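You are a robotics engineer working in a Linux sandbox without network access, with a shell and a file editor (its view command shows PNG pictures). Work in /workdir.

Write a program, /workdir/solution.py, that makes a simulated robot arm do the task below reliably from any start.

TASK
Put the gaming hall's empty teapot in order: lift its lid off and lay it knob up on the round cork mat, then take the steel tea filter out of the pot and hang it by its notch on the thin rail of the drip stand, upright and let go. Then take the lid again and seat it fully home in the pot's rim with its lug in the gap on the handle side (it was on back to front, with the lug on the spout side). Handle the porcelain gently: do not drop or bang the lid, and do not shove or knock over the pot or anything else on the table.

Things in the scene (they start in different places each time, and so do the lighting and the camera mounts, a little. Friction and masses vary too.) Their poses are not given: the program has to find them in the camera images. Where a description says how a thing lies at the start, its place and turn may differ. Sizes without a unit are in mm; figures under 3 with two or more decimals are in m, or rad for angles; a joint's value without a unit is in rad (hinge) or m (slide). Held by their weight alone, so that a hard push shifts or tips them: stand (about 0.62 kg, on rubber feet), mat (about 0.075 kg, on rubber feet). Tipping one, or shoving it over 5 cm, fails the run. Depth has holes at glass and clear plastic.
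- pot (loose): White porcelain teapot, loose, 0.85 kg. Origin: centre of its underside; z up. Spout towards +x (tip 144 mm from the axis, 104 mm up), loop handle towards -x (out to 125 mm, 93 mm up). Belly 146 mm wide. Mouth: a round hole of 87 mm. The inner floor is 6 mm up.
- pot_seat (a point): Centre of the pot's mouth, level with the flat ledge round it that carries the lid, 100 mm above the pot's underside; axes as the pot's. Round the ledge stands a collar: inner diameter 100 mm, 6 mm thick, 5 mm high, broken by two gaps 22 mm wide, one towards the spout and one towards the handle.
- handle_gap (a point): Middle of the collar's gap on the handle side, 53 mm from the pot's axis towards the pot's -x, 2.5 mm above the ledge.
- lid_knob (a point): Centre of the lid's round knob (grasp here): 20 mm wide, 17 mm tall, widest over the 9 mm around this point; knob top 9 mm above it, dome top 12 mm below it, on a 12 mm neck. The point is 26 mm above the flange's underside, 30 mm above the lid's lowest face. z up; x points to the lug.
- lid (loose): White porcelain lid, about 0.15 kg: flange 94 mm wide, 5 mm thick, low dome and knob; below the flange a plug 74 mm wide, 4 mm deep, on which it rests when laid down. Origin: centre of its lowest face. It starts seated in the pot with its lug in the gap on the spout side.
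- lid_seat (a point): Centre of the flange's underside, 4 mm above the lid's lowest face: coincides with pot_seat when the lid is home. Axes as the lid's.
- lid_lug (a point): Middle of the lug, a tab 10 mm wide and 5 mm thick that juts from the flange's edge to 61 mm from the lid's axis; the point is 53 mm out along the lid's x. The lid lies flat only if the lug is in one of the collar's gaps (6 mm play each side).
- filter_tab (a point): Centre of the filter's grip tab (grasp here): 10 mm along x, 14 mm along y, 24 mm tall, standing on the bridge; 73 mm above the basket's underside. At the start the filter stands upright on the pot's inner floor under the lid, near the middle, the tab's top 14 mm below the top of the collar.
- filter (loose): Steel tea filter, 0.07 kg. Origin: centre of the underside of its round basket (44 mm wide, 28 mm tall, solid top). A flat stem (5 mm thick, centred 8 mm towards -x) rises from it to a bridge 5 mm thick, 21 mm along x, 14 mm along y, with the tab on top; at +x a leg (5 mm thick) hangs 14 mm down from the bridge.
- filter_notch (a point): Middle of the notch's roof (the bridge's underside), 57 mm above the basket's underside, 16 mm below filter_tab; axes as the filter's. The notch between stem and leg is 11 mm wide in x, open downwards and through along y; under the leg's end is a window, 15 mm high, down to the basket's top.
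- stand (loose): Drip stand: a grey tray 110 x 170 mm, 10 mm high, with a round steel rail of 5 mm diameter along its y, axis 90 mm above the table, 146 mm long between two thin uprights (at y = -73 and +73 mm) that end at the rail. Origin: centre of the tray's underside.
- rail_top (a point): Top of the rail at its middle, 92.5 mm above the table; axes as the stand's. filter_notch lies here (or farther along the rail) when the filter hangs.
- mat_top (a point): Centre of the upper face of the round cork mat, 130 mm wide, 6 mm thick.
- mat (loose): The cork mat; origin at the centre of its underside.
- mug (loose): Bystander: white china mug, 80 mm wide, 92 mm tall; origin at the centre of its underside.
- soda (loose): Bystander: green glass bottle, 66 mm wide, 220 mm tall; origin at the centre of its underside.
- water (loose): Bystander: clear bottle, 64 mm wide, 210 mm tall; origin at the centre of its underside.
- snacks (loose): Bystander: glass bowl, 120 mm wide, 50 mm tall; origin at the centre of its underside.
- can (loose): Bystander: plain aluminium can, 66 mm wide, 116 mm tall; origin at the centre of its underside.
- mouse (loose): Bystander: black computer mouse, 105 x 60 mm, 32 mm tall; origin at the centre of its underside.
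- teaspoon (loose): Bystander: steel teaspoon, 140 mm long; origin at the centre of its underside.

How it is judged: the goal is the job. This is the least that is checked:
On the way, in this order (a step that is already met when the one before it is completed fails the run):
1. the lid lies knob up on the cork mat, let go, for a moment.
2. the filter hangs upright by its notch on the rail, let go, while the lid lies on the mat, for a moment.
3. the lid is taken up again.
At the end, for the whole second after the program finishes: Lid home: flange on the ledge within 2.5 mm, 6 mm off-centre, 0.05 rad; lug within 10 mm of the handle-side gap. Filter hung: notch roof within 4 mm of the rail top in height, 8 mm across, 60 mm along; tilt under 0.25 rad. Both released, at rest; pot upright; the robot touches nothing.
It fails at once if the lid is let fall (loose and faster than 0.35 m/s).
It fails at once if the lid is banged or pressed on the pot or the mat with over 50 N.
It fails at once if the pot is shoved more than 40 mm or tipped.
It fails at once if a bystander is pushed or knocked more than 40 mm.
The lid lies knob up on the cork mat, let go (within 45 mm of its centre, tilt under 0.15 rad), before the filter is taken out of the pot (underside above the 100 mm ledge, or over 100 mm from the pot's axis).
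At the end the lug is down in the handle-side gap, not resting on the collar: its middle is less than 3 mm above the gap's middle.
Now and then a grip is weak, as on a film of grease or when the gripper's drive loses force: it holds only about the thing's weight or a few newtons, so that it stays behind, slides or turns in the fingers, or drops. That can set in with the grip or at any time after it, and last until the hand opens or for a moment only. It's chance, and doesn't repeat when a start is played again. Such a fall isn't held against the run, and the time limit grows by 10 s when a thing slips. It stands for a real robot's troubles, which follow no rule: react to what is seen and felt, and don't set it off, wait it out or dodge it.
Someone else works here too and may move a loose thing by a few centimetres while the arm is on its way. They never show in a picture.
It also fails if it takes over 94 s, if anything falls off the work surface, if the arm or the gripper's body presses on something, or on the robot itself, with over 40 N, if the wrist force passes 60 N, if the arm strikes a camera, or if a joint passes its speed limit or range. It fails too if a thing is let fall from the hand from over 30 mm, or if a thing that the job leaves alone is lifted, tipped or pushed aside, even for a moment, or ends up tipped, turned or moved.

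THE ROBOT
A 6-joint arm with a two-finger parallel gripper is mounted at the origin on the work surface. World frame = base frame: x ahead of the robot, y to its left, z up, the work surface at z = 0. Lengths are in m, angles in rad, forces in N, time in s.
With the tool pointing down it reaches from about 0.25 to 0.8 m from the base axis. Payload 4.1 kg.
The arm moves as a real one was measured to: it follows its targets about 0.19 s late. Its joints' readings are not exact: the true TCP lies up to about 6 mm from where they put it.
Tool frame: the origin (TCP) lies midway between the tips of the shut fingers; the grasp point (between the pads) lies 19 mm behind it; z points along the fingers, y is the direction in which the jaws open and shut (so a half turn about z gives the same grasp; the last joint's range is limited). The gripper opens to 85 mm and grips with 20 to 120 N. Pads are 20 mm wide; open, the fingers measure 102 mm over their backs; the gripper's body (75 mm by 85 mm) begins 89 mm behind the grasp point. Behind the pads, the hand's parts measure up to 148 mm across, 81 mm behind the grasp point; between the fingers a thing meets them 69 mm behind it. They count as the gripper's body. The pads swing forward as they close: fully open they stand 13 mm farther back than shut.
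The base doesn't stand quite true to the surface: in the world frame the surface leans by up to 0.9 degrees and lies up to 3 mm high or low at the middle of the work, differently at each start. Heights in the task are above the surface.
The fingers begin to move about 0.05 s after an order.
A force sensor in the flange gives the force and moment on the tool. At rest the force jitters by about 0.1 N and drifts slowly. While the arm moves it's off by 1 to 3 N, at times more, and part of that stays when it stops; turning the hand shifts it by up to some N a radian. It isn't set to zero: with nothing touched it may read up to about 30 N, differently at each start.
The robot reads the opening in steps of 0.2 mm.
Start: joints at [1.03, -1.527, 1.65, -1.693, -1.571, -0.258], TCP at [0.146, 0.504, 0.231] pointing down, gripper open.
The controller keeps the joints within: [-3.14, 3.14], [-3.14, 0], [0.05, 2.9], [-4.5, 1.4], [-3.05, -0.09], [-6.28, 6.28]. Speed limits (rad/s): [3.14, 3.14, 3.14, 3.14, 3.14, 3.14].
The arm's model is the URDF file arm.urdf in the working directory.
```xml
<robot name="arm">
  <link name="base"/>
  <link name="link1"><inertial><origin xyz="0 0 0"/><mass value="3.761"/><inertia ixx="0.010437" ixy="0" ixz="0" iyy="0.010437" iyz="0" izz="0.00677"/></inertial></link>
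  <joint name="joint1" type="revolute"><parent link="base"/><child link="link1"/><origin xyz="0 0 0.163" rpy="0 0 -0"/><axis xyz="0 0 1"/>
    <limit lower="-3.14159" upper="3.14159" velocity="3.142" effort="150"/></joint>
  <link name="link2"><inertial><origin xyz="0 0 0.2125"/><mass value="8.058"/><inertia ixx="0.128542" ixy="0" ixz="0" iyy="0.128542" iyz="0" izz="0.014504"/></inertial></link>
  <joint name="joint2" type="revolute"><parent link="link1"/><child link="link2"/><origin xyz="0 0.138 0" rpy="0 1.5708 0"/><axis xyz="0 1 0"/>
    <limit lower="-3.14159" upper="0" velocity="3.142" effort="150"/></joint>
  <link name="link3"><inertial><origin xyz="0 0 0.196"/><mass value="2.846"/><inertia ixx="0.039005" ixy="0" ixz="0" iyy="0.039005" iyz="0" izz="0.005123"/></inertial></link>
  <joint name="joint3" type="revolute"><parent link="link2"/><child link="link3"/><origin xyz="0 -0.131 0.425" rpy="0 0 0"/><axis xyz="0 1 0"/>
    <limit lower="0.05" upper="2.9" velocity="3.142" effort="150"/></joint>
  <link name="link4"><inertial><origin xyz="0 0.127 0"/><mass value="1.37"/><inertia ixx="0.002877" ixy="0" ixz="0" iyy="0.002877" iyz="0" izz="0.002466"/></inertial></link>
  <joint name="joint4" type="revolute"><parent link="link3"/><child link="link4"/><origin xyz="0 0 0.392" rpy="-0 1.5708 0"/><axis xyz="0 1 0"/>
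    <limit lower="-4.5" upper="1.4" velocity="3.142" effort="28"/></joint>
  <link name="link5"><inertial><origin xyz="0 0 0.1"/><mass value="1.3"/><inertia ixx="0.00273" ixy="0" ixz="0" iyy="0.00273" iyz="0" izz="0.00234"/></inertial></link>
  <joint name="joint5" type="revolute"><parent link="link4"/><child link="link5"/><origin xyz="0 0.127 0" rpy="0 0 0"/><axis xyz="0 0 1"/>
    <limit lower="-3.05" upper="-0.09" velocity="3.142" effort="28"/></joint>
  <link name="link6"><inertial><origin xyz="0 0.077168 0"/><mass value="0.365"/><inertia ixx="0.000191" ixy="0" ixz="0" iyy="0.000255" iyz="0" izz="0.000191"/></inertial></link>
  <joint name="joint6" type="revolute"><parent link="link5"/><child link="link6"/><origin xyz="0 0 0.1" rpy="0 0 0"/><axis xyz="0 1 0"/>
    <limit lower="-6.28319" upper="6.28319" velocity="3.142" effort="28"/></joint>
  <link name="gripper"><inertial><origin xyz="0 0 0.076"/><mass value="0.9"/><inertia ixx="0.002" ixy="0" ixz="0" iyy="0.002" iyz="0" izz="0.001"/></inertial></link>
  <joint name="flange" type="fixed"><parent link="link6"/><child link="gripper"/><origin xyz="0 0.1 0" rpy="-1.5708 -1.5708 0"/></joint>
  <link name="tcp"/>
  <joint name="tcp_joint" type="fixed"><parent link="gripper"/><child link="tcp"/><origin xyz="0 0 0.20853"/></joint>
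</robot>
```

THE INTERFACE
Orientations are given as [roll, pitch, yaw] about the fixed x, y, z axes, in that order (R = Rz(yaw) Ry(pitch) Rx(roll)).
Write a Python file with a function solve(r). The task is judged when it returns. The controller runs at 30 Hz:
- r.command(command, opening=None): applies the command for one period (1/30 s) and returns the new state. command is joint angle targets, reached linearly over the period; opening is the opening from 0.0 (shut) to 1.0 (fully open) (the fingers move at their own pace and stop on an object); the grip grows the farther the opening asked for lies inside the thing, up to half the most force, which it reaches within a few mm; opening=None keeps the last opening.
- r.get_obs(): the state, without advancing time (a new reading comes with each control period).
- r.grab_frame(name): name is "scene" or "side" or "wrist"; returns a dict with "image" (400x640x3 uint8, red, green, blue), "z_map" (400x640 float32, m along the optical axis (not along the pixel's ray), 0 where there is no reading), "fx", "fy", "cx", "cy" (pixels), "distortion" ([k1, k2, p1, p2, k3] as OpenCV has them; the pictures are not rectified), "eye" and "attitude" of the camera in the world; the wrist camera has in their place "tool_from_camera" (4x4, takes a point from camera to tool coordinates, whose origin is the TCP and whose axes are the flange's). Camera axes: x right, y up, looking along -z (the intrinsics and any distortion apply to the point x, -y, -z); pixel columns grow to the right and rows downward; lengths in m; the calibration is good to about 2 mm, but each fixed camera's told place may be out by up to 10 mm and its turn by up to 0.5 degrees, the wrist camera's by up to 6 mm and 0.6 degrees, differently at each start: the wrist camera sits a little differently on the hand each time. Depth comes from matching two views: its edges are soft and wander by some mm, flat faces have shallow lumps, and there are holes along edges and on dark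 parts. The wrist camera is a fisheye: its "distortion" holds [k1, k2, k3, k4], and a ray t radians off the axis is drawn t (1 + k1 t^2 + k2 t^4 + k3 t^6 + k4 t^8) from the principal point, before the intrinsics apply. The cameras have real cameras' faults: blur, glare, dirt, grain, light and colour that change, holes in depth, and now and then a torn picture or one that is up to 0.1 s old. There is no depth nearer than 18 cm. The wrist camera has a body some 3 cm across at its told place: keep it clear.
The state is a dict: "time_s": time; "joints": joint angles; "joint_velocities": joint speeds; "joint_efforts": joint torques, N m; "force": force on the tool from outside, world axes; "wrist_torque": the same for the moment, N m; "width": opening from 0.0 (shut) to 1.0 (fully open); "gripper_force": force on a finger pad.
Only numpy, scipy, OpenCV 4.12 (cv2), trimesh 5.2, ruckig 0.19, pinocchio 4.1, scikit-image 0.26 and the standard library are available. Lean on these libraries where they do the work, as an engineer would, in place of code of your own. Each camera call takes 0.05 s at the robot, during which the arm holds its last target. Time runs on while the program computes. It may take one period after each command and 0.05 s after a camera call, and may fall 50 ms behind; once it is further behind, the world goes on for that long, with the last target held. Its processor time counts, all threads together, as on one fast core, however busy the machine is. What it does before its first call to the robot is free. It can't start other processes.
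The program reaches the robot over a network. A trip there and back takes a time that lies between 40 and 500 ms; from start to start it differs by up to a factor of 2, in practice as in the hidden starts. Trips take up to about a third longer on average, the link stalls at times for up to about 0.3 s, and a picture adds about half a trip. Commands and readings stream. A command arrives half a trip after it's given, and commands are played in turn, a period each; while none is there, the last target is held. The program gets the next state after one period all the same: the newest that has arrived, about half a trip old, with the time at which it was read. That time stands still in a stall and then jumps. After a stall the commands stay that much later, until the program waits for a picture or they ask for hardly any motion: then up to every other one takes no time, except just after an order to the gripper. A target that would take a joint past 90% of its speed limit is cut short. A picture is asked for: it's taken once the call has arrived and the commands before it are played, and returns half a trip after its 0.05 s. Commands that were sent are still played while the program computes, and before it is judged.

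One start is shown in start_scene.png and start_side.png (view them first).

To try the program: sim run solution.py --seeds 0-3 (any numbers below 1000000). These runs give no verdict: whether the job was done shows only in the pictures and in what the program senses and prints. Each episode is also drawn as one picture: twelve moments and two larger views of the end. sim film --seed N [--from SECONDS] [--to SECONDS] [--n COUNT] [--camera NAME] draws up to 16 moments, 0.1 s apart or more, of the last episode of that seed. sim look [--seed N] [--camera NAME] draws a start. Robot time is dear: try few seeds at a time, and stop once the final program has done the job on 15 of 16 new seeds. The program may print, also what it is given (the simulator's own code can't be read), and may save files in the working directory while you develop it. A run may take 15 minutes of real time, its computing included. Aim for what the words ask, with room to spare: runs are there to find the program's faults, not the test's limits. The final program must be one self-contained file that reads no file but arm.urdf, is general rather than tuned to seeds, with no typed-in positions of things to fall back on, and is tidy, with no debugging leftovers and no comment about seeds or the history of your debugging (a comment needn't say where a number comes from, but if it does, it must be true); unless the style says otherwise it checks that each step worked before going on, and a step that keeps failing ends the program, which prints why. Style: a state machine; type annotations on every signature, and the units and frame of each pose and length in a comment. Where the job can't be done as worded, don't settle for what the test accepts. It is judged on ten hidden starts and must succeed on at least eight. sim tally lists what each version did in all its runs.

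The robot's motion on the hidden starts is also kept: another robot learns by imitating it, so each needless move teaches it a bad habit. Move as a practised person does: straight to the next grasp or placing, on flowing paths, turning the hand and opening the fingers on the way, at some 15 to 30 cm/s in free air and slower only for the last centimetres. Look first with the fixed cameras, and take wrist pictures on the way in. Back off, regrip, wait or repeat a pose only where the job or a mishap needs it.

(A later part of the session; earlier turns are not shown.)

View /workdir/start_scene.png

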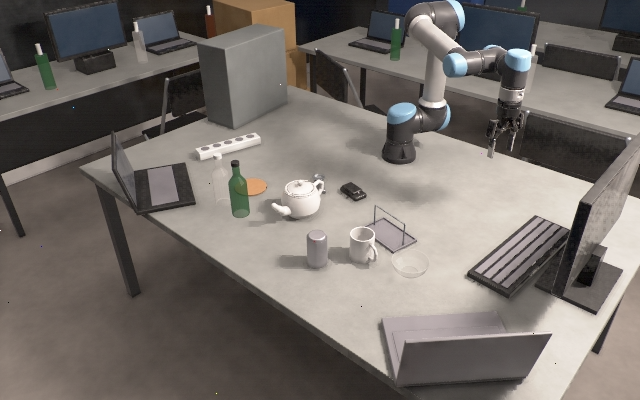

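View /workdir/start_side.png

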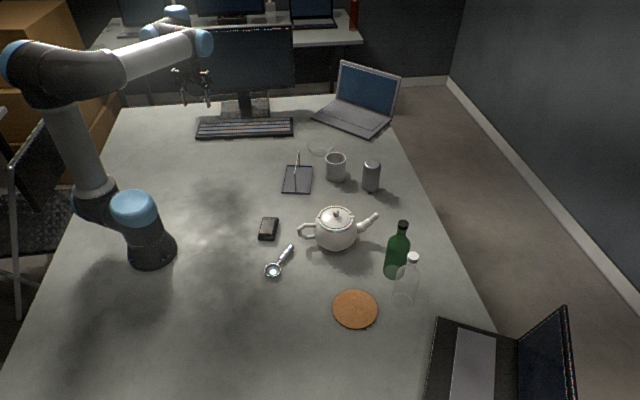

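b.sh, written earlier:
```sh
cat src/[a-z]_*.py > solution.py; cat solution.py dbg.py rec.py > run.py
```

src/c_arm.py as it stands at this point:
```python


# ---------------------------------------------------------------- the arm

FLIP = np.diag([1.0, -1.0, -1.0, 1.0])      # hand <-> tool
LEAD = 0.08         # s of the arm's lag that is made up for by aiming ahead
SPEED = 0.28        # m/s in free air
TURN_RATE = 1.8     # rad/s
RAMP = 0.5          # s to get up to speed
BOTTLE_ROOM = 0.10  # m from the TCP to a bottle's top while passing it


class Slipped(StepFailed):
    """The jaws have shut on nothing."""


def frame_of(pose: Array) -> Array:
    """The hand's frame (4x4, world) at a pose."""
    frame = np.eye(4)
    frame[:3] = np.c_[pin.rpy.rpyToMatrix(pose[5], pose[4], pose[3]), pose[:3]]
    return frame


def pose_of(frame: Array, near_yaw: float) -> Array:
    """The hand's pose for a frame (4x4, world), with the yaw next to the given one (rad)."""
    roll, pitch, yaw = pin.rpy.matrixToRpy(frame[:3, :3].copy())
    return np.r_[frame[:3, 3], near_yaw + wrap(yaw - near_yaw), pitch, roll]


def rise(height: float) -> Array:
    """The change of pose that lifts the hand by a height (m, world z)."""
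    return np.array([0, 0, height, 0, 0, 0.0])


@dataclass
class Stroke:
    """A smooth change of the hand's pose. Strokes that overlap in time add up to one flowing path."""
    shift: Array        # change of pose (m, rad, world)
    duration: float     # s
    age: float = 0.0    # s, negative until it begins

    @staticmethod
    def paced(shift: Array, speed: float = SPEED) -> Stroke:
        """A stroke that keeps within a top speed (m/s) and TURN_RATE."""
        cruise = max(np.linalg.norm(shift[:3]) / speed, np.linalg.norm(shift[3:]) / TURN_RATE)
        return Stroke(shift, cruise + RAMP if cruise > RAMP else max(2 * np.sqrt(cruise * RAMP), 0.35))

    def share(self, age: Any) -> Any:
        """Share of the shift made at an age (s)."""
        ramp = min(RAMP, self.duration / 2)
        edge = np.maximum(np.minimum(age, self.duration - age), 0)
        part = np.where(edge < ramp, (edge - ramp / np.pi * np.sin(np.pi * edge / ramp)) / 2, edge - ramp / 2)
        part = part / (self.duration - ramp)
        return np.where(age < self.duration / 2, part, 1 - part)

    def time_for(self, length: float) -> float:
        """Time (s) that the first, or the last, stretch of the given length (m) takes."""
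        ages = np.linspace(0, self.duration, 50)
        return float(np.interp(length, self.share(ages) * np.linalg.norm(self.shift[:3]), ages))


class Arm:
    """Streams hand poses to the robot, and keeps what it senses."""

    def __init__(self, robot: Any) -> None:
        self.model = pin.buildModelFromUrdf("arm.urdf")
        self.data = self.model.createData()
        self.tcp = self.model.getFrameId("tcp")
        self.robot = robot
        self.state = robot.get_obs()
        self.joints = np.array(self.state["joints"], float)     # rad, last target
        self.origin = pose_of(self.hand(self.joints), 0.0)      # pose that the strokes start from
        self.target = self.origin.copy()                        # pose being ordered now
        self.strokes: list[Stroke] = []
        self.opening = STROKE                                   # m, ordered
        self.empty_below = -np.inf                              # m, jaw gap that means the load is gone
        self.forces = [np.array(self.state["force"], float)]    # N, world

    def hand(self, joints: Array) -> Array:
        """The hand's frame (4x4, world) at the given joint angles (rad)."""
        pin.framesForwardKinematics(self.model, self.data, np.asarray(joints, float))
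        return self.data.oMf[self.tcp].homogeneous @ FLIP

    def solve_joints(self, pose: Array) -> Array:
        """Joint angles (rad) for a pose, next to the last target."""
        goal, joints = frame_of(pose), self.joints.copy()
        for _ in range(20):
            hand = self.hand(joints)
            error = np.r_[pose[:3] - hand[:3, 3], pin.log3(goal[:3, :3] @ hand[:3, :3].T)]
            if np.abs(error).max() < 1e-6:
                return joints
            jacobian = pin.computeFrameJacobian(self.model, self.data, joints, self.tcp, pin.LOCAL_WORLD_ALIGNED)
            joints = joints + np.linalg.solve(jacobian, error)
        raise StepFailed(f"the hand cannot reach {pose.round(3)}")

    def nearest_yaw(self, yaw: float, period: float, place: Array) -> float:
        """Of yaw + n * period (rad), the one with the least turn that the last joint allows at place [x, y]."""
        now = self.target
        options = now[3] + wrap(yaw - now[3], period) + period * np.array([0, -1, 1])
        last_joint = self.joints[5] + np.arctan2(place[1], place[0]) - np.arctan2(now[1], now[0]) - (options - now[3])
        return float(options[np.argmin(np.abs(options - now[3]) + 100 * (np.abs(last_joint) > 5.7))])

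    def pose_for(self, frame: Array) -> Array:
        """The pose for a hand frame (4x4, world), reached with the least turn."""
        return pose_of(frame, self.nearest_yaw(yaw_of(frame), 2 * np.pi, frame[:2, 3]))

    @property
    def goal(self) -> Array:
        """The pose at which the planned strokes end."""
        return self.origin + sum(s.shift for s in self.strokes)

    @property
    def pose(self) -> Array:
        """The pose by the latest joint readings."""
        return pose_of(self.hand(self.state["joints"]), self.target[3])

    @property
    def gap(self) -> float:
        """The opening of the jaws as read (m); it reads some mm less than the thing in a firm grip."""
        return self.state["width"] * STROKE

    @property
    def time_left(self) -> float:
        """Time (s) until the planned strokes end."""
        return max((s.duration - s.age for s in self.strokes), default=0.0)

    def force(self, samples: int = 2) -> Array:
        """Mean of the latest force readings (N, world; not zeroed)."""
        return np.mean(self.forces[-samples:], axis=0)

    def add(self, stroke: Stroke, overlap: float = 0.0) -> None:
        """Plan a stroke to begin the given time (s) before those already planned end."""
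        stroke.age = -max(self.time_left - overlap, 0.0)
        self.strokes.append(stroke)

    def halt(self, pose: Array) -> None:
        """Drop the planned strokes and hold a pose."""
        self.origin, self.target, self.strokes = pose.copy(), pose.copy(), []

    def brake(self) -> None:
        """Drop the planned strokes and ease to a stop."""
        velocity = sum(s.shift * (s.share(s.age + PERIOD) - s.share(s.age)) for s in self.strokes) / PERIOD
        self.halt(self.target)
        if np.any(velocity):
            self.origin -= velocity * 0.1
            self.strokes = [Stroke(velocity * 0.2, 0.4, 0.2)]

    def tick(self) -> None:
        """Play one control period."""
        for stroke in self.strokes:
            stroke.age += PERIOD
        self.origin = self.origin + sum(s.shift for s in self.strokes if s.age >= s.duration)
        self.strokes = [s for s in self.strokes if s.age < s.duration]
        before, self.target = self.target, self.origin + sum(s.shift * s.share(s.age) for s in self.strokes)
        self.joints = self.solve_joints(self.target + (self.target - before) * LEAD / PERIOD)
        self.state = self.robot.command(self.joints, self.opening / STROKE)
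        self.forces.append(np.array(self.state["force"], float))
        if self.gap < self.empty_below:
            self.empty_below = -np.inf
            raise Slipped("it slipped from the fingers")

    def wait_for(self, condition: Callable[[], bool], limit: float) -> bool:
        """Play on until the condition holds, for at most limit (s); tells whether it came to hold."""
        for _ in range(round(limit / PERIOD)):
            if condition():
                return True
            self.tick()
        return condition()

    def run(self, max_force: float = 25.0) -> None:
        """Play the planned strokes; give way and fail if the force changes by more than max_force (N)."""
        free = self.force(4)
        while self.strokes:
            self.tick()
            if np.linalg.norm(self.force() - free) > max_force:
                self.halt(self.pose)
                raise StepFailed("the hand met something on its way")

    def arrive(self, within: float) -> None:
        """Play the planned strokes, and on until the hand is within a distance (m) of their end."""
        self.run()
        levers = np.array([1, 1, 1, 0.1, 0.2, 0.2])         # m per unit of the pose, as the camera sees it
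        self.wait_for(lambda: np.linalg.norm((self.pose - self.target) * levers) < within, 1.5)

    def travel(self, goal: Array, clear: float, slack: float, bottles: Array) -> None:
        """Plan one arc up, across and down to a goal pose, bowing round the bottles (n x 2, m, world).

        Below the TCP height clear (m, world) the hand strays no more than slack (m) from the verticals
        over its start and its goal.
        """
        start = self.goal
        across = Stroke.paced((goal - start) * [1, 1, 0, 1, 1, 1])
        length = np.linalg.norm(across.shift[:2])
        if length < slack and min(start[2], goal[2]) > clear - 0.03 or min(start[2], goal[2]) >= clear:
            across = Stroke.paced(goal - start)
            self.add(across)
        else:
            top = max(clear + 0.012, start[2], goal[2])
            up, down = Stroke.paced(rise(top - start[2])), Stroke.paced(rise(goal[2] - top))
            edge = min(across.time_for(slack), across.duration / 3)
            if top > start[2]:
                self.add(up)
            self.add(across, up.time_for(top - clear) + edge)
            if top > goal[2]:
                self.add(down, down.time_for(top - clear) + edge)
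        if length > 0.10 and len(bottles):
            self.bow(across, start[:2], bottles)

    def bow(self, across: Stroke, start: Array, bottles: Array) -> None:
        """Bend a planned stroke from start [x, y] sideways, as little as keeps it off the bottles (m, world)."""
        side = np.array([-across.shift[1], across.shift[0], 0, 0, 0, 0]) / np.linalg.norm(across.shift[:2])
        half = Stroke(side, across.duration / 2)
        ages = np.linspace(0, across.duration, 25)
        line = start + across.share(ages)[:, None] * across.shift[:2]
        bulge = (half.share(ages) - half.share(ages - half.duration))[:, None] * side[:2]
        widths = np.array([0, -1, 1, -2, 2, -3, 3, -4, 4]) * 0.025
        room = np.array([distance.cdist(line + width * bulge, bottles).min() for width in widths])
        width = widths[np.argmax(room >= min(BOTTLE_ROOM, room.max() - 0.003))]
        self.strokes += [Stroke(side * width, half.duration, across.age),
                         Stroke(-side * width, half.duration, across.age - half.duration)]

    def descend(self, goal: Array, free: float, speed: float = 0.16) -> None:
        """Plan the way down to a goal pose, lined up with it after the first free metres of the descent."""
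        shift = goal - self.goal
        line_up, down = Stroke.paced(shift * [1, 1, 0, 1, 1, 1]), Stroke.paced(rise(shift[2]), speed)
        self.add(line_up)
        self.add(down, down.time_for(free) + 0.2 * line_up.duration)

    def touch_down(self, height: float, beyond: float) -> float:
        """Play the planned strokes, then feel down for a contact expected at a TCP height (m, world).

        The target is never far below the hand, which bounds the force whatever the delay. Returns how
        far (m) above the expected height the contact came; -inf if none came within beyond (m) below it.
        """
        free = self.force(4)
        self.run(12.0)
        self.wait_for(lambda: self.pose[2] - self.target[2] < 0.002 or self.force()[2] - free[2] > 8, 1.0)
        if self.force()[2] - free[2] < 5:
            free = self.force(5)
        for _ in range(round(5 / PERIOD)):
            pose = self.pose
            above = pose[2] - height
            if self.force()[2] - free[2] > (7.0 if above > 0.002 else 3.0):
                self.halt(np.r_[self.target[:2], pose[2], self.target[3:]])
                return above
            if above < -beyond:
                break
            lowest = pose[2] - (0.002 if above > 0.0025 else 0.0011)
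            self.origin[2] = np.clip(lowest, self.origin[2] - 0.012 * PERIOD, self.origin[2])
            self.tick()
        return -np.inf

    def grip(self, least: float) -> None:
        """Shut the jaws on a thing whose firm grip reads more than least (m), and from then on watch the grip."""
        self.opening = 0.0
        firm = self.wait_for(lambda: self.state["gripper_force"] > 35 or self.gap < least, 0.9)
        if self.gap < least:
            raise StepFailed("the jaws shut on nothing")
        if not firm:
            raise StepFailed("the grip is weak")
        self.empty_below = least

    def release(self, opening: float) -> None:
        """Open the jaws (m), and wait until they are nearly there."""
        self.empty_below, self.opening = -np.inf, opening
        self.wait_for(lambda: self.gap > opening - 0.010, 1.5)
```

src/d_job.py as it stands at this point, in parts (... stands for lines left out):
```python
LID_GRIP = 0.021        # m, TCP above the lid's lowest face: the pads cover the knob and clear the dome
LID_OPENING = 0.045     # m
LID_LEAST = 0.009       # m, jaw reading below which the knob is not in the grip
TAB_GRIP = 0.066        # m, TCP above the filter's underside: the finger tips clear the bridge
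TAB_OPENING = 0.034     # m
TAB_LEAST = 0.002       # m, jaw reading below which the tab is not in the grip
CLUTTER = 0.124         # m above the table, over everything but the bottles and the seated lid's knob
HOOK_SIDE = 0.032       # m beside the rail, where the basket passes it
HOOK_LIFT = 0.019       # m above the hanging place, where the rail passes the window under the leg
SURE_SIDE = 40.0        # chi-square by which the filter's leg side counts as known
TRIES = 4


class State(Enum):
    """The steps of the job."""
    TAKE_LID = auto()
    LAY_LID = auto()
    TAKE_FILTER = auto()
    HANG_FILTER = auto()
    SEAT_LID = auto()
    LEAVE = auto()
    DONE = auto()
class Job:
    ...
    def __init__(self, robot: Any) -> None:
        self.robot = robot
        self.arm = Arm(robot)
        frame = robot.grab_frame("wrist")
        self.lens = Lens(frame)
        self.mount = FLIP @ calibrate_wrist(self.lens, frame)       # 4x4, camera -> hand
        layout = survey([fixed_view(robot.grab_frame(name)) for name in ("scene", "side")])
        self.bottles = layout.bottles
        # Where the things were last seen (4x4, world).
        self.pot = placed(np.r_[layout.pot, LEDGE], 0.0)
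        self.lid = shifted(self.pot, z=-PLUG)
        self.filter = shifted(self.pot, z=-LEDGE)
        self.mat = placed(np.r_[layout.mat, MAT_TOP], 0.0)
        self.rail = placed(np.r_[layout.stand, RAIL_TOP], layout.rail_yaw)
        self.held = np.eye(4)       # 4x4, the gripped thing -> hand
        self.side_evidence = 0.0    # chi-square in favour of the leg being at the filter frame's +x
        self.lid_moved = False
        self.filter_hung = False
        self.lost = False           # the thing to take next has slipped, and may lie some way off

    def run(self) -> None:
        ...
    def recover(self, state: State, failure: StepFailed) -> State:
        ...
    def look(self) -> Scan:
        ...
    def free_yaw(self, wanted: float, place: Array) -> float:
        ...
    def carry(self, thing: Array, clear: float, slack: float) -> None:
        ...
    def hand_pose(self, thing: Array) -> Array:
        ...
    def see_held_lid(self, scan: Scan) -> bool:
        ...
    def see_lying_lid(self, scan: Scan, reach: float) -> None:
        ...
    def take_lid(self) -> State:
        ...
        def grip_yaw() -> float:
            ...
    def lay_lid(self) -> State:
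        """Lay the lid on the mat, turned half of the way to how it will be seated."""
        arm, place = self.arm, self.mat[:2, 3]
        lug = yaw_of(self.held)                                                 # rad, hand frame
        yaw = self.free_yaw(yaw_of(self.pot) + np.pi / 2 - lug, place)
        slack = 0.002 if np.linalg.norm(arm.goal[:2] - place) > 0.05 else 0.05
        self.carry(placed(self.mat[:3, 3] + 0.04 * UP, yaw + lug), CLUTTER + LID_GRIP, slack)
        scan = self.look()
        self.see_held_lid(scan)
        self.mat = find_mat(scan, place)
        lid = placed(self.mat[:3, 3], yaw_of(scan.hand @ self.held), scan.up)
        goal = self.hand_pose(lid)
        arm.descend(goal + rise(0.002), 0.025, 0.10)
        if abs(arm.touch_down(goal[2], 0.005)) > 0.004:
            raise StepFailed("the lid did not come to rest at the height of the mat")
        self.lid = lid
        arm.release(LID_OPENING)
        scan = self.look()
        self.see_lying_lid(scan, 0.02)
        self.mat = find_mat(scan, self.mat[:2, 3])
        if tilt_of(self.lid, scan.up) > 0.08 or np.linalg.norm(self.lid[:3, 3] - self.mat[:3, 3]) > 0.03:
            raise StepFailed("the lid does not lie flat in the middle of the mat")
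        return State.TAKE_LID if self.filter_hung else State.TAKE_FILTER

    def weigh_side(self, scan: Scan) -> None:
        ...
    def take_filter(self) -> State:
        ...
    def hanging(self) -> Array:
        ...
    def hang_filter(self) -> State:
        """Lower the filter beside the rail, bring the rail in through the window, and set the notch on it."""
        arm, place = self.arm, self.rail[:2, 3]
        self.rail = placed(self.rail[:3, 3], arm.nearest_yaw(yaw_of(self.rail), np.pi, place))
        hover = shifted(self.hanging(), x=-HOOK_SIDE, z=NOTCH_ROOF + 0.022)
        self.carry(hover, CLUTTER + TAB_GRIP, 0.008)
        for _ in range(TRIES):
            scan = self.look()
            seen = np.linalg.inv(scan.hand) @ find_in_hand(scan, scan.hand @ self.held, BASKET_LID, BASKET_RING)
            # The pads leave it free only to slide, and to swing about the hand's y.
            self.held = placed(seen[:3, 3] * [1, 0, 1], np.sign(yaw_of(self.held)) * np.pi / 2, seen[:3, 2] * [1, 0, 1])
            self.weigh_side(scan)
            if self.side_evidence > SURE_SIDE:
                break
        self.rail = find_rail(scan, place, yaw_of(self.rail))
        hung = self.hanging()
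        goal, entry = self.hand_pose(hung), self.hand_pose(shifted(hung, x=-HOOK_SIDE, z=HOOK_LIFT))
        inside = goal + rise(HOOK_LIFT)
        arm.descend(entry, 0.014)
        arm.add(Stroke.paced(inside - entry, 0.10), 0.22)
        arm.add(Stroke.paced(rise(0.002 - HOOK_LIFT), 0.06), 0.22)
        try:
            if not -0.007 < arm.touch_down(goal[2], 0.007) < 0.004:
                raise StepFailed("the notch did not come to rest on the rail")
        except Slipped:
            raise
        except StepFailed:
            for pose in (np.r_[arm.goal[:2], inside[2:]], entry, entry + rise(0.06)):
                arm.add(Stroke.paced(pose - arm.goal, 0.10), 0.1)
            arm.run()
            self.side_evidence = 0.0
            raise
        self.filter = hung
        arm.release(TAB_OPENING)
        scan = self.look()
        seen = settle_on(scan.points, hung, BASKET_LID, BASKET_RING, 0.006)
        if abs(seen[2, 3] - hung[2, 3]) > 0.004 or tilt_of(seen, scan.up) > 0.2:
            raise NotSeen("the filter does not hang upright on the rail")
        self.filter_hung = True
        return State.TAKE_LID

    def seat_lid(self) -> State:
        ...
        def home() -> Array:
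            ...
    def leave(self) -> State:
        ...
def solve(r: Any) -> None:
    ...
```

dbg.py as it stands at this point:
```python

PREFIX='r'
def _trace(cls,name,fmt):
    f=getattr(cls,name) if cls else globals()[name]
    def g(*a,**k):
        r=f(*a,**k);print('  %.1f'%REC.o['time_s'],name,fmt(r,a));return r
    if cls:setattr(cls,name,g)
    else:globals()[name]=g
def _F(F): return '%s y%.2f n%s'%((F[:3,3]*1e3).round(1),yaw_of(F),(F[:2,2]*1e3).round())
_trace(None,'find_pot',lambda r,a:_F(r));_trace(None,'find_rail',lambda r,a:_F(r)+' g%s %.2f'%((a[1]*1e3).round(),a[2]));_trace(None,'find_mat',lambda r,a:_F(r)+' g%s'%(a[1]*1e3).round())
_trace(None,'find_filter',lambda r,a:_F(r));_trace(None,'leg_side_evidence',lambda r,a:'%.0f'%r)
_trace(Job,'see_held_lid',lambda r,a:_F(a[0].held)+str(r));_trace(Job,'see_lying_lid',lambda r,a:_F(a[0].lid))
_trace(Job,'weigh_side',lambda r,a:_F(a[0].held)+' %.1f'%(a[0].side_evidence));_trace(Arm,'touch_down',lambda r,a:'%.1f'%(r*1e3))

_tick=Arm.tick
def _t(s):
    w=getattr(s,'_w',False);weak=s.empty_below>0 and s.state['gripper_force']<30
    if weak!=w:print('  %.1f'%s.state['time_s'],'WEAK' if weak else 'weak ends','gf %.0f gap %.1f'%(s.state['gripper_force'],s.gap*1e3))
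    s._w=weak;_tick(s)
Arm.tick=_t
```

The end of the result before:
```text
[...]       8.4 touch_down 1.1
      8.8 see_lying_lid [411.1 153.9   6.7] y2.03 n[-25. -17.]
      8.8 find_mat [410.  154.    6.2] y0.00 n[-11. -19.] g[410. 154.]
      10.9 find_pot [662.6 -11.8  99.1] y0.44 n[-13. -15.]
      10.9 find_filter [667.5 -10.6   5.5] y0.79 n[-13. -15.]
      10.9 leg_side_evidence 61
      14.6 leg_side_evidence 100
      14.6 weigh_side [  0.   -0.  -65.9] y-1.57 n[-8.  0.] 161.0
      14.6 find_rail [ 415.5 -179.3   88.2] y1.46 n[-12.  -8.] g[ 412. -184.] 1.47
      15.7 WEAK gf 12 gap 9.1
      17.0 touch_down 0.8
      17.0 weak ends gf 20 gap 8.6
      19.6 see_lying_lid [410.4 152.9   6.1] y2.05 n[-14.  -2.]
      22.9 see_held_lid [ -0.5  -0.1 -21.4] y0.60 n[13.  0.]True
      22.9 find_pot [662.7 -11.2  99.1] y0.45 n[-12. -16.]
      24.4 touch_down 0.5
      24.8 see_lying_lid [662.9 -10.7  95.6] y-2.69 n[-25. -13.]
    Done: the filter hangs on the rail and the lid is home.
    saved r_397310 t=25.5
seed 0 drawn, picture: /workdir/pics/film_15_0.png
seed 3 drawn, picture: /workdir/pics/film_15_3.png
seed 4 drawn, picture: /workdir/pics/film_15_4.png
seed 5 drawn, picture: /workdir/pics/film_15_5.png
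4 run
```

```bash
cd /workdir; python - <<'E'
s=open('src/c_arm.py').read()
a=s.index('    def run(self');b=s.index('    def arrive')
s=s[:a]+'''    def run(self, max_force: float = 25.0, steady_until: float = np.inf) -> None:
        """Play the planned strokes; give way and fail if the force changes by more than max_force (N).

        Also fails if the jaws stir, so that the load may have shifted, while more than steady_until (s) is left.
        """
        free, gap = self.force(4), self.gap
        while self.strokes:
            self.tick()
            if np.linalg.norm(self.force() - free) > max_force:
                self.halt(self.pose)
                raise StepFailed("the hand met something on its way")
            if self.time_left > steady_until and abs(self.gap - gap) > 0.0012:
                raise Faltered("the grip faltered after the last look")

'''+s[b:]
s=s.replace('''def frame_of(''','''class Faltered(StepFailed):
    """The load is still held, but may have shifted in the grip."""


def frame_of(''')
s=s.replace("def touch_down(self, height: float, beyond: float) -> float:","def touch_down(self, height: float, beyond: float, steady_until: float = 0.0) -> float:")
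s=s.replace("within beyond (m) below it.\n","within beyond (m) below it.\n        steady_until is as for run.\n")
s=s.replace("self.run(12.0)","self.run(12.0, steady_until)")
open('src/c_arm.py','w').write(s)
s=open('src/d_job.py').read()
s=s.replace("HOOK_LIFT = 0.019 ","HOOK_LIFT = 0.021 ").replace("goal + rise(0.002), 0.025","goal + rise(0.004), 0.025").replace("rise(0.002 - HOOK_LIFT)","rise(0.004 - HOOK_LIFT)")
s=s.replace("""        arm.descend(entry, 0.014)
""","""        arm.descend(entry, 0.014)
        beside = arm.time_left
""").replace("arm.touch_down(goal[2], 0.007) < 0.004","arm.touch_down(goal[2], 0.007, arm.time_left - beside + 0.1) < 0.009").replace("        except Slipped:\n","        except (Slipped, Faltered):\n")
s=s.replace("if abs(arm.touch_down(goal[2], 0.005)) > 0.004:","if not -0.005 < arm.touch_down(goal[2], 0.005) < 0.012:")
s=s.replace("""        self.filter = hung
        arm.release""","""        self.filter = hung
        arm.release""")
open('src/d_job.py','w').write(s)
E
sh b.sh; sim run run.py --seeds 6-11 > o.txt; cat o.txt | grep -v "find_mat\|see_lying\|leg_side"
```

```text
seed 6: ran (29.77 s, 0.17 s of it while the program computed)
  peaks (forces smoothed over 0.04 s; joint_speed as a share of its limit): {'wrist_N': 13.86, 'joint_speed': 0.62}
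  printed:
      4.0 find_pot [566.9  -6.2 103.1] y0.09 n[ 3. -1.]
      7.5 see_held_lid [ -0.2   0.2 -21.6] y-1.22 n[ 9. -4.]True
      8.8 touch_down 0.7
      11.5 find_pot [566.9  -5.9 103.1] y0.08 n[2. 0.]
      11.5 find_filter [569.9 -11.9   9. ] y0.89 n[2. 0.]
      15.8 weigh_side [  0.   -0.  -65.7] y-1.57 n[35. -0.] 177.6
      15.8 find_rail [479.6 311.6  97.4] y1.86 n[ 4. -7.] g[484. 320.] 1.78
      18.4 touch_down 0.7
      25.7 see_held_lid [  0.6   0.2 -21.6] y-0.23 n[13. -3.]True
      25.7 find_pot [568.3  -5.1 103. ] y0.09 n[-5. -3.]
      27.3 touch_down 0.2
    Done: the filter hangs on the rail and the lid is home.
    saved r_425406 t=28.4
seed 7: ran (27.92 s, 0.11 s of it while the program computed)
  peaks (forces smoothed over 0.04 s; joint_speed as a share of its limit): {'wrist_N': 12.31, 'joint_speed': 0.69}
  printed:
      3.7 find_pot [666.2   3.4 102.5] y-0.11 n[-19.  -8.]
      7.0 see_held_lid [ -1.   -0.  -21.6] y-1.36 n[7. 1.]True
      8.3 touch_down 0.6
      10.6 find_pot [666.1   3.1 102.5] y-0.11 n[-20.  -8.]
      10.6 find_filter [671.8   2.    8.4] y-0.69 n[-20.  -8.]
      15.0 weigh_side [ -0.   -0.  -65.5] y-1.57 n[20.  0.] 105.8
      15.0 find_rail [ 488.1 -271.7   90.1] y1.63 n[-21.  -1.] g[ 476. -268.] 1.68
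      17.6 touch_down 0.1
      24.0 see_held_lid [ -0.3   0.1 -21.6] y-0.13 n[12.  2.]True
      24.0 find_pot [667.4   4.5 102.5] y-0.10 n[-25. -17.]
      25.5 touch_down 0.2
    Done: the filter hangs on the rail and the lid is home.
    saved r_390318 t=26.6
seed 8: ran (30.02 s, 0.14 s of it while the program computed)
  peaks (forces smoothed over 0.04 s; joint_speed as a share of its limit): {'wrist_N': 14.98, 'joint_speed': 0.7}; upsets: ['mat was moved 16 mm at 6.3 s']
  printed:
      4.1 find_pot [564.3 -40.8 101.8] y0.08 n[-11.   4.]
      7.4 see_held_lid [ -0.5   0.1 -21.4] y-1.23 n[17.  2.]True
      8.9 touch_down 0.2
      11.6 find_pot [564.1 -40.2 101.7] y0.08 n[-12.   2.]
      11.6 find_filter [560.  -42.2   7.5] y-0.49 n[-12.   2.]
      15.7 weigh_side [ -0.    0.  -65.5] y-1.57 n[39. -0.] 97.5
      15.7 find_rail [ 356.6 -341.9   95.7] y1.50 n[-9. 12.] g[ 360. -340.] 1.47
      18.5 touch_down 0.1
      25.4 see_held_lid [ -0.8  -0.2 -21.1] y0.14 n[10.  1.]True
      25.4 find_pot [565.1 -39.5 101.8] y0.08 n[-9. -5.]
      27.4 touch_down -0.3
    Done: the filter hangs on the rail and the lid is home.
    saved r_435216 t=28.6
seed 9: ran (28.27 s, 0.11 s of it while the program computed)
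  peaks (forces smoothed over 0.04 s; joint_speed as a share of its limit): {'wrist_N': 11.42, 'joint_speed': 0.64}; upsets: ['mat was moved 22 mm at 5.6 s']
  printed:
      3.3 find_pot [529.8  48.7 101.3] y0.52 n[-5. -2.]
      6.7 see_held_lid [ -1.    0.  -21.5] y-0.74 n[15.  2.]True
      8.0 touch_down 0.9
      10.6 find_pot [529.5  49.1 101.2] y0.51 n[-0. -3.]
      10.6 find_filter [525.   44.9   7.1] y-0.49 n[-0. -3.]
      14.6 weigh_side [ -0.    0.  -65.4] y-1.57 n[33. -0.] 137.7
      14.6 find_rail [429.2 360.2  93.4] y1.85 n[  1. -10.] g[436. 364.] 1.78
      17.1 touch_down 0.7
      24.1 see_held_lid [ -0.   -0.1 -21.3] y0.28 n[12.  0.]True
      24.1 find_pot [529.7  49.1 101.3] y0.51 n[5. 2.]
      25.8 touch_down -0.2
    Done: the filter hangs on the rail and the lid is home.
    saved r_438746 t=26.9
seed 10: ran (31.93 s, 0.15 s of it while the program computed)
  peaks (forces smoothed over 0.04 s; joint_speed as a share of its limit): {'wrist_N': 13.67, 'joint_speed': 0.72}
  printed:
      4.0 find_pot [668.6  -6.7 102.3] y-0.45 n[ 3. -9.]
      8.4 see_held_lid [ -1.    0.  -21.6] y-1.69 n[14.  1.]True
      9.8 touch_down 0.1
      13.3 find_pot [669.1  -6.4 102.2] y-0.44 n[-6. -6.]
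      13.3 find_filter [671.7   1.    8.3] y-0.79 n[-6. -6.]
      16.7 weigh_side [  0.   -0.  -66.1] y1.57 n[14. -0.] 144.6
      16.7 find_rail [ 573.2 -182.2   94.6] y-1.17 n[-6. -6.] g[ 576. -164.] -1.15
      19.3 touch_down 0.1
      27.6 see_held_lid [ -0.3   0.3 -21.6] y0.69 n[ 9. -3.]True
      27.6 find_pot [669.   -7.5 102.3] y-0.44 n[ 2. -5.]
      29.4 touch_down -0.6
    Done: the filter hangs on the rail and the lid is home.
    saved r_443396 t=30.6
seed 11: ran (29.77 s, 0.11 s of it while the program computed)
  peaks (forces smoothed over 0.04 s; joint_speed as a share of its limit): {'wrist_N': 18.2, 'joint_speed': 0.49}
  printed:
      3.7 find_pot [520.8 -96.5  97.7] y-0.99 n[-26.  10.]
      7.8 see_held_lid [ -0.1   0.7 -21.9] y-2.31 n[14. 13.]True
      9.1 touch_down 1.2
      12.3 find_pot [520.7 -94.   97.8] y-0.99 n[-15.  -3.]
      12.3 find_filter [528.2 -97.6   3.9] y-0.99 n[-15.  -3.]
      15.8 weigh_side [ -0.   -0.  -65.8] y1.57 n[5. 0.] 146.3
      15.8 find_rail [ 413.5 -248.8   89.6] y1.82 n[-26.  10.] g[ 412. -248.] 1.78
      18.1 touch_down 1.1
      25.8 see_held_lid [ -0.9   0.  -21.9] y-0.70 n[13.  6.]True
      25.8 find_pot [521.7 -94.8  97.8] y-0.99 n[-22.  -2.]
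      27.3 touch_down 0.0
    Done: the filter hangs on the rail and the lid is home.
    saved r_418892 t=28.4
seed 6 drawn, picture: /workdir/pics/film_21_6.png
seed 7 drawn, picture: /workdir/pics/film_21_7.png
seed 8 drawn, picture: /workdir/pics/film_21_8.png
seed 9 drawn, picture: /workdir/pics/film_21_9.png
seed 10 drawn, picture: /workdir/pics/film_21_10.png
seed 11 drawn, picture: /workdir/pics/film_21_11.png
6 run
```

```bash
cd /workdir; python - <<'E'
s=open('src/c_arm.py').read()
s=s.replace("""        if length < slack and min(start[2], goal[2]) > clear - 0.03 or min(start[2], goal[2]) >= clear:""","""        if length < slack or min(start[2], goal[2]) >= clear:""")
open('src/c_arm.py','w').write(s)
s=open('src/d_job.py').read()
a=s.index('        self.lost = False           #')
s=s[:a]+'''        self.searches = 0           # above 0 while the thing to take next may lie some way off

    def run(self) -> None:
        """Step through the job; a step that keeps failing ends it."""
        steps = {State.TAKE_LID: self.take_lid, State.LAY_LID: self.lay_lid, State.TAKE_FILTER: self.take_filter,
                 State.HANG_FILTER: self.hang_filter, State.SEAT_LID: self.seat_lid, State.LEAVE: self.leave}
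        failures = dict.fromkeys(State, 0)
        state = State.TAKE_LID
        while state is not State.DONE:
            try:
                state = steps[state]()
            except StepFailed as failure:
                print(f"{self.arm.state['time_s']:.1f} s, {state.name}: {failure}")
                failures[state] += 1
                if failures[state] >= TRIES:
                    raise StepFailed(f"{state.name} failed {TRIES} times, last because {failure}") from failure
                state = self.recover(state, failure, failures[state])

    def recover(self, state: State, failure: StepFailed, count: int) -> State:
        """The step to go on with after the count-th failure of a step."""
        arm = self.arm
        arm.brake()
        if arm.holding:
            # A lid that keeps failing to go in is laid down for a fresh grip.
            return State.LAY_LID if state is State.SEAT_LID and count == 3 else state
        with_filter = state in (State.TAKE_FILTER, State.HANG_FILTER)
        if isinstance(failure, Slipped):
            fell_from = frame_of(arm.pose) @ self.held
            if with_filter:
                self.filter = fell_from
            else:
                self.lid = fell_from
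        self.searches = self.searches + 1 if isinstance(failure, (Slipped, NotSeen)) else 0
        arm.release(TAB_OPENING if with_filter else LID_OPENING)
        return State.TAKE_FILTER if with_filter else State.TAKE_LID

    # ------------------------------------------------------------ helpers

    def look(self) -> Scan:
        """A wrist picture, as soon as the hand is all but still."""
        arm = self.arm
        arm.arrive(0.002)
        frame = self.robot.grab_frame("wrist")
        arm.state = self.robot.get_obs()
        hand = arm.hand(arm.state["joints"])
        return Scan(View(self.lens, frame["image"], frame["z_map"], hand @ self.mount), hand)

    def search_pose(self, thing: Array) -> Array:
        """A pose that overlooks the surroundings of a lost thing's last frame (4x4, world).

        The fingers hide part of the picture, so each further search is made a quarter turn on.
        """
        yaw = self.arm.goal[3] + np.pi / 2 * (self.searches > 1)
        return np.r_[thing[:2, 3], SEARCH_HEIGHT, self.arm.nearest_yaw(yaw, 2 * np.pi, thing[:2, 3]), 0, 0]

    def hand_pose(self, thing: Array) -> Array:
        """The hand's pose that puts the held thing at a frame (4x4, world)."""
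        return self.arm.pose_for(thing @ np.linalg.inv(self.held))

    def carry(self, thing: Array, clear: float, slack: float) -> None:
        """Plan the arc that takes the held thing to a frame (4x4, world); clear and slack as for Arm.travel."""
        self.arm.travel(self.hand_pose(thing), clear, slack, self.bottles)

    def home(self) -> Array:
        """The lid's frame (4x4, world) when it is seated with the lug on the handle side."""
        return self.pot @ placed(-PLUG * UP, np.pi)

    def hanging(self) -> Array:
        """The held filter's frame (4x4, world) when hung, with the hand's x along the rail's."""
        return shifted(self.rail @ placed(np.zeros(3), np.sign(yaw_of(self.held)) * np.pi / 2), z=-NOTCH_ROOF)

    def knob_yaw(self, obstacles: Array) -> float:
        """The hand's yaw (rad) for gripping the knob, clear of obstacles (n x 2, m, world).

        For seating, the lug has to be on the camera's side of the fingers.
        """
        yaw, place = self.arm.goal[3], self.lid[:2, 3]
        if self.filter_hung:
            yaw = yaw_of(self.lid) + np.clip(wrap(yaw - yaw_of(self.lid)), -0.7, 0.7)
        return self.arm.nearest_yaw(free_yaw(yaw, place, obstacles), 2 * np.pi, place)

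    def see_held_lid(self, scan: Scan) -> bool:
        """Measure how the lid sits in the hand; tells whether its lug was seen."""
        lid, lug_seen = trace_flange(scan, find_in_hand(scan, scan.hand @ self.held, LID_DOME, DOME_RING))
        self.held = np.linalg.inv(scan.hand) @ settle_on(scan.points, lid, LID_DOME, DOME_RING, 0.003)
        return lug_seen

    def see_lying_lid(self, scan: Scan, reach: float) -> bool:
        """Find the lid within reach (m) of where it was; tells whether its heading can be trusted.

        On the pot the lug cannot be made out, and the lid is taken to have kept its heading.
        """
        lid = find_knob(scan, self.lid[:2, 3], reach)
        self.lid = placed(lid[:3, 3], yaw_of(self.lid), lid[:3, 2])
        if scan.height(lid) > LEDGE / 2:
            return True
        self.lid, lug_seen = trace_flange(scan, self.lid)
        return lug_seen

    def see_held_filter(self, scan: Scan) -> None:
        """Measure how the filter sits in the hand, and add the picture's evidence on which side its leg is."""
        seen = np.linalg.inv(scan.hand) @ find_in_hand(scan, scan.hand @ self.held, BASKET_LID, BASKET_RING)
        # The pads leave it free only to slide, and to swing about the hand's y.
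        self.held = placed(seen[:3, 3] * [1, 0, 1], np.sign(yaw_of(self.held)) * np.pi / 2, seen[:3, 2] * [1, 0, 1])
        self.side_evidence += leg_side_evidence(scan, scan.hand @ self.held, np.vstack([FILTER_BOXES, PAD_BOXES]))
        if self.side_evidence < 0:
            self.held = self.held @ placed(np.zeros(3), np.pi)
            self.side_evidence *= -1

    def lid_on_mat(self, scan: Scan) -> bool:
        """Whether the lid, just seen in this picture, lies flat and well inside the mat."""
        if abs(scan.height(self.lid) - MAT_TOP) > 0.003 or np.linalg.norm(self.lid[:2, 3] - self.mat[:2, 3]) > 0.07:
            return False
        self.mat = find_mat(scan, self.mat[:2, 3])
        return tilt_of(self.lid, scan.up) < 0.08 and np.linalg.norm(self.lid[:2, 3] - self.mat[:2, 3]) < 0.028

    def lid_home(self, scan: Scan) -> bool:
        """Whether the lid, just seen in this picture, is down on the ledge: then its lug is in the nearer gap."""
        off = np.linalg.inv(self.home()) @ self.lid
        return (abs(scan.height(self.lid) + PLUG - LEDGE) < 0.0018 and np.hypot(*off[:2, 3]) < 0.007
                and tilt_of(self.lid, scan.up) < 0.04 and abs(yaw_of(off)) < 0.5)

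    def filter_hangs(self, scan: Scan) -> bool:
        """Whether the picture shows the basket level under the rail's middle, at the height of a hung filter."""
        hung = shifted(scan.standing(self.rail[:2, 3], RAIL_TOP, 0.0), z=-NOTCH_ROOF)
        try:
            seen = settle_on(scan.points, hung, BASKET_LID, BASKET_RING, 0.006)
        except NotSeen:
            return False
        return abs(seen[2, 3] - hung[2, 3]) < 0.003 and tilt_of(seen, scan.up) < 0.2

    # ------------------------------------------------------------ steps

    def take_lid(self) -> State:
        """Grip the lid by its knob, in the pot or wherever it lies."""
        arm, place = self.arm, self.lid[:2, 3]
        arm.opening = LID_OPENING
        hover = np.r_[place, self.lid[2, 3] + KNOB_TOP + 0.03, self.knob_yaw(self.bottles), 0, 0]
        arm.travel(self.search_pose(self.lid) if self.searches else hover, CLUTTER + 0.012, 0.012, self.bottles)
        scan = self.look()
        if not self.lid_moved:
            self.pot = find_pot(scan, place)
            self.lid = shifted(self.pot, z=-PLUG)
        reach = 0.01 if not self.lid_moved else SEARCH_REACH if self.searches else 0.06
        if not self.see_lying_lid(scan, reach) and self.filter_hung:
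            raise NotSeen("the lid's lug is hidden")
        obstacles = self.bottles
        if self.searches:
            beside = between(scan.around(self.lid[:2, 3], 0.12, 0.0), scan.height(self.lid) + 0.06, CLUTTER)
            obstacles, self.searches = np.vstack([obstacles, beside[:, :2]]), 0
        if self.filter_hung and self.lid_home(scan):
            return State.DONE
        if not self.filter_hung and self.lid_on_mat(scan):
            return State.TAKE_FILTER
        up = self.lid[:3, 2] if tilt_of(self.lid, scan.up) > 0.06 else scan.up
        hand = placed(from_local(LID_GRIP * UP, self.lid), self.knob_yaw(obstacles), up)
        free = arm.goal[2] - self.lid[2, 3] - KNOB_TOP - 0.006
        arm.descend(arm.pose_for(hand), min(free, 0.04))
        arm.arrive(0.004)
        arm.grip(LID_LEAST)
        self.held = np.linalg.inv(hand) @ self.lid
        self.lid_moved = True
        return State.SEAT_LID if self.filter_hung else State.LAY_LID

    def lay_lid(self) -> State:
        """Lay the lid on the mat, turned half of the way to how it will be seated."""
        arm, place = self.arm, self.mat[:2, 3]
        lug = yaw_of(self.held)                                                 # rad, hand frame
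        yaw = free_yaw(yaw_of(self.pot) + np.pi / 2 - lug, place, self.bottles)
        slack = 0.03 if np.linalg.norm(arm.goal[:2] - place) < 0.03 else 0.002
        self.carry(placed(self.mat[:3, 3] + 0.04 * UP, yaw + lug), CLUTTER + LID_GRIP, slack)
        scan = self.look()
        self.see_held_lid(scan)
        self.mat = find_mat(scan, place)
        self.lid = placed(self.mat[:3, 3], yaw_of(scan.hand @ self.held), scan.up)
        goal = self.hand_pose(self.lid)
        arm.descend(goal + rise(0.004), 0.025, 0.10)
        if not -0.005 < arm.touch_down(goal[2], 0.005) < 0.012:
            raise StepFailed("the lid did not come to rest at the height of the mat")
        arm.release(LID_OPENING)
        scan = self.look()
        self.see_lying_lid(scan, 0.02)
        if not self.lid_on_mat(scan):
            raise StepFailed("the lid does not lie flat in the middle of the mat")
        return State.TAKE_LID if self.filter_hung else State.TAKE_FILTER

    def take_filter(self) -> State:
        """Grip the filter across the broad faces of its tab, so that the notch runs along the hand's x."""
        arm = self.arm
        place = self.filter[:2, 3] if self.filter_moved else self.pot[:2, 3]
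        hover = np.r_[place, CLUTTER + 0.014, arm.nearest_yaw(yaw_of(self.pot) + np.pi / 2, 2 * np.pi, place), 0, 0]
        arm.travel(self.search_pose(self.filter) if self.filter_moved else hover, CLUTTER + 0.004, 0.012, self.bottles)
        arm.wait_for(lambda: arm.target[2] > CLUTTER, 2.0)
        arm.opening = TAB_OPENING
        scan = self.look()
        if not self.filter_moved:
            self.pot = find_pot(scan, place)
            place = self.pot[:2, 3]
        elif self.filter_hangs(scan):
            self.filter_hung, self.searches = True, 0
            return State.TAKE_LID
        found = find_filter(scan, place, SEARCH_REACH if self.filter_moved else 0.02)
        evidence = leg_side_evidence(scan, found, FILTER_BOXES)
        self.filter = found @ placed(np.zeros(3), np.pi * (evidence < 0))
        self.side_evidence, self.searches = abs(evidence), 0
        yaw = arm.nearest_yaw(yaw_of(self.filter) + np.pi / 2, np.pi, place)
        hand = placed(from_local(TAB_GRIP * UP, self.filter), yaw, scan.up)
        arm.descend(arm.pose_for(hand), arm.goal[2] - self.pot[2, 3] - 0.004)
        arm.arrive(0.004)
        arm.grip(TAB_LEAST)
        self.held = np.linalg.inv(hand) @ self.filter
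        self.filter_moved = True
        return State.HANG_FILTER

    def hang_filter(self) -> State:
        """Lower the filter beside the rail, bring the rail in through the window, and set the notch on it."""
        arm, place = self.arm, self.rail[:2, 3]
        # Of the rail's two directions, the one that lies on the hand's way round to the lid's lug.
        midway = arm.goal[3] + wrap(yaw_of(self.lid) - arm.goal[3]) / 2
        self.rail = placed(self.rail[:3, 3], midway + wrap(yaw_of(self.rail) - midway, np.pi))
        self.carry(shifted(self.hanging(), x=-HOOK_SIDE, z=NOTCH_ROOF + 0.022), CLUTTER + TAB_GRIP, 0.008)
        scan = self.look()
        self.see_held_filter(scan)
        if self.side_evidence < SURE_SIDE:
            raise NotSeen("it is not yet clear which side of the filter is open")
        self.rail = find_rail(scan, place, yaw_of(self.rail))
        self.filter = self.hanging()
        goal, entry = self.hand_pose(self.filter), self.hand_pose(shifted(self.filter, x=-HOOK_SIDE, z=HOOK_LIFT))
        inside = goal + rise(HOOK_LIFT)
        arm.descend(entry, 0.010)
        beside = arm.time_left
        arm.add(Stroke.paced(inside - entry, 0.10), 0.22)
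        arm.add(Stroke.paced(rise(0.004 - HOOK_LIFT), 0.06), 0.22)
        try:
            if not -0.007 < arm.touch_down(goal[2], 0.007, arm.time_left - beside + 0.2) < 0.009:
                raise StepFailed("the notch did not come to rest on the rail")
        except (Slipped, Faltered):
            raise
        except StepFailed:
            # Back out the way it came in, and take nothing about the filter for granted.
            lifted = np.r_[arm.goal[:2], max(inside[2], arm.goal[2]), inside[3:]]
            for pose in (lifted, np.r_[entry[:2], lifted[2:]]):
                arm.add(Stroke.paced(pose - arm.goal, 0.10), 0.1)
            arm.run()
            self.side_evidence = 0.0
            raise
        arm.release(TAB_OPENING)
        if not self.filter_hangs(self.look()):
            raise NotSeen("the filter does not hang upright on the rail")
        self.filter_hung = True
        return State.TAKE_LID

    def seat_lid(self) -> State:
        """Set the lid into the pot's collar with its lug in the gap on the handle side."""
        arm = self.arm
        self.carry(shifted(self.home(), z=0.034), CLUTTER + LID_GRIP, 0.012)
        scan = self.look()
        if not self.see_held_lid(scan):
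            raise NotSeen("the lid's lug is hidden")
        self.pot = find_pot(scan, self.pot[:2, 3])
        self.lid = self.home()
        goal = self.hand_pose(self.lid)
        arm.descend(goal + rise(0.007), 0.018, 0.10)
        if abs(arm.touch_down(goal[2], 0.005)) > 0.003:
            raise StepFailed("the lid did not come to rest at the height of the ledge")
        arm.release(LID_OPENING)
        scan = self.look()
        self.see_lying_lid(scan, 0.01)
        if not self.lid_home(scan):
            raise StepFailed("the lid is not fully home")
        return State.LEAVE

'''+s[s.index('    def leave'):]
s=s.replace("        self.filter_hung = False\n","        self.filter_moved = False\n        self.filter_hung = False\n")
s=s.replace("TRIES = 4\n",'''SEARCH_HEIGHT = 0.18    # m, world: TCP height from which to look for a thing that has slipped
SEARCH_REACH = 0.14     # m, how far from where it slipped it is looked for
TRIES = 5


def free_yaw(wanted: float, place: Array, obstacles: Array) -> float:
    """The hand yaw (rad) next to the wanted one that keeps camera and knuckles off the obstacles.

    place is the TCP's [x, y] and obstacles are n x 2 points (m, world).
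    """
    if len(obstacles) == 0:
        return wanted
    options = wanted + np.array([0, -1, 1, -2, 2, -3, 3, -4, 4]) * 0.3
    parts = np.array([[0.09, 0, 0], [0, 0.06, 0], [0, -0.06, 0]])               # m, hand frame
    room = np.array([distance.cdist((parts @ turn_z(yaw).T)[:, :2] + place, obstacles).min() for yaw in options])
    return float(options[np.argmax(room >= min(0.05, room.max()))])
''')
open('src/d_job.py','w').write(s)
s=open('src/c_arm.py').read()
s=s.replace('''    @property
    def time_left''','''    @property
    def holding(self) -> bool:
        """Whether a thing is in the grip."""
        return self.empty_below > 0

    @property
    def time_left''')
open('src/c_arm.py','w').write(s)
s=open('dbg.py').read()
s=s.replace("'weigh_side'","'see_held_filter'").replace("_F(a[0].lid))","_F(a[0].lid)+str(r)+' h%.1f t%.3f'%(a[1].height(a[0].lid)*1e3,tilt_of(a[0].lid,a[1].up)))")
open('dbg.py','w').write(s)
E
cat > fault.py <<'E'

# dev only: fake slips. FAULTS: (grip number, delay after the grip in s, width to open to in m)
_grip=Arm.grip;_n=[0];_pending=[]
def _g(s,least):
    _grip(s,least);_n[0]+=1
    for n,dl,w in FAULTS:
        if n==_n[0]:_pending.append([dl,w])
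Arm.grip=_g
_cmd=_Rec.command
def _c(s,q,opening=None):
    for p in _pending:
        p[0]-=PERIOD
        if -0.3<p[0]<=0: opening=p[1]/STROKE
    return _cmd(s,q,opening)
_Rec.command=_c
E
sh b.sh; (cat run.py; echo "PREFIX='f';FAULTS=[(1,0.0,.024),(3,0.0,.014),(4,1.6,.014),(6,1.5,.024)]"; cat fault.py) > runf.py; sim run runf.py --seeds 7
```

```text
seed 7: ran (30.72 s, 0.18 s of it while the program computed)
  peaks (forces smoothed over 0.04 s; joint_speed as a share of its limit): {'wrist_N': 13.43, 'joint_speed': 0.7}
  printed:
      3.7 find_pot [666.2   3.5 102.5] y-0.10 n[-19.  -8.]
      3.7 see_lying_lid [666.4   4.1  98.6] y-0.10 n[-18.  -0.]True h96.1 t0.007
      4.9 WEAK gf 29 gap 17.5
    5.3 s, LAY_LID: it slipped from the fingers
      5.3 weak ends gf 0 gap 6.9
      6.4 see_lying_lid [667.3   4.4  98.6] y-0.07 n[-25.   2.]True h96.0 t0.011
      9.9 see_held_lid [ -0.7   0.2 -21.6] y-1.64 n[11.  4.]True
      9.9 find_mat [576.  226.    9.9] y0.00 n[-24. -21.] g[560. 232.]
      11.2 touch_down 0.8
      12.0 see_lying_lid [576.4 226.1  10.6] y1.47 n[-36. -19.]True h6.5 t0.013
      12.0 find_mat [576.  226.   10.2] y0.00 n[-24. -21.] g[576. 226.]
      14.0 find_pot [666.    3.5 102.4] y-0.11 n[-21.  -8.]
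      14.0 find_filter [671.6   2.2   8.5] y-0.69 n[-21.  -8.]
      14.0 leg_side_evidence -10
      15.6 WEAK gf 28 gap 8.4
      15.9 weak ends gf 62 gap 3.9
      17.8 leg_side_evidence -72
      17.8 see_held_filter [  0.    0.  -80.3] y-1.57 n[29.  0.] 61.1
      17.8 find_rail [ 488.4 -270.3   89.5] y1.64 n[-21.  -2.] g[ 476. -268.] 1.68
      20.4 touch_down 0.9
      23.6 see_lying_lid [575.9 225.   10.2] y1.47 n[-24.   0.]True h6.4 t0.012
      26.7 see_held_lid [ -0.2   0.1 -21.6] y-0.17 n[11.  1.]True
      26.7 find_pot [667.4   4.8 102.5] y-0.10 n[-25. -17.]
      28.3 touch_down 0.1
      28.7 see_lying_lid [667.6   5.4  98.7] y3.04 n[-38. -20.]True h96.1 t0.014
    Done: the filter hangs on the rail and the lid is home.
    saved f_390318 t=29.4
seed 7 drawn, picture: /workdir/pics/film_22_7.png
1 run
```

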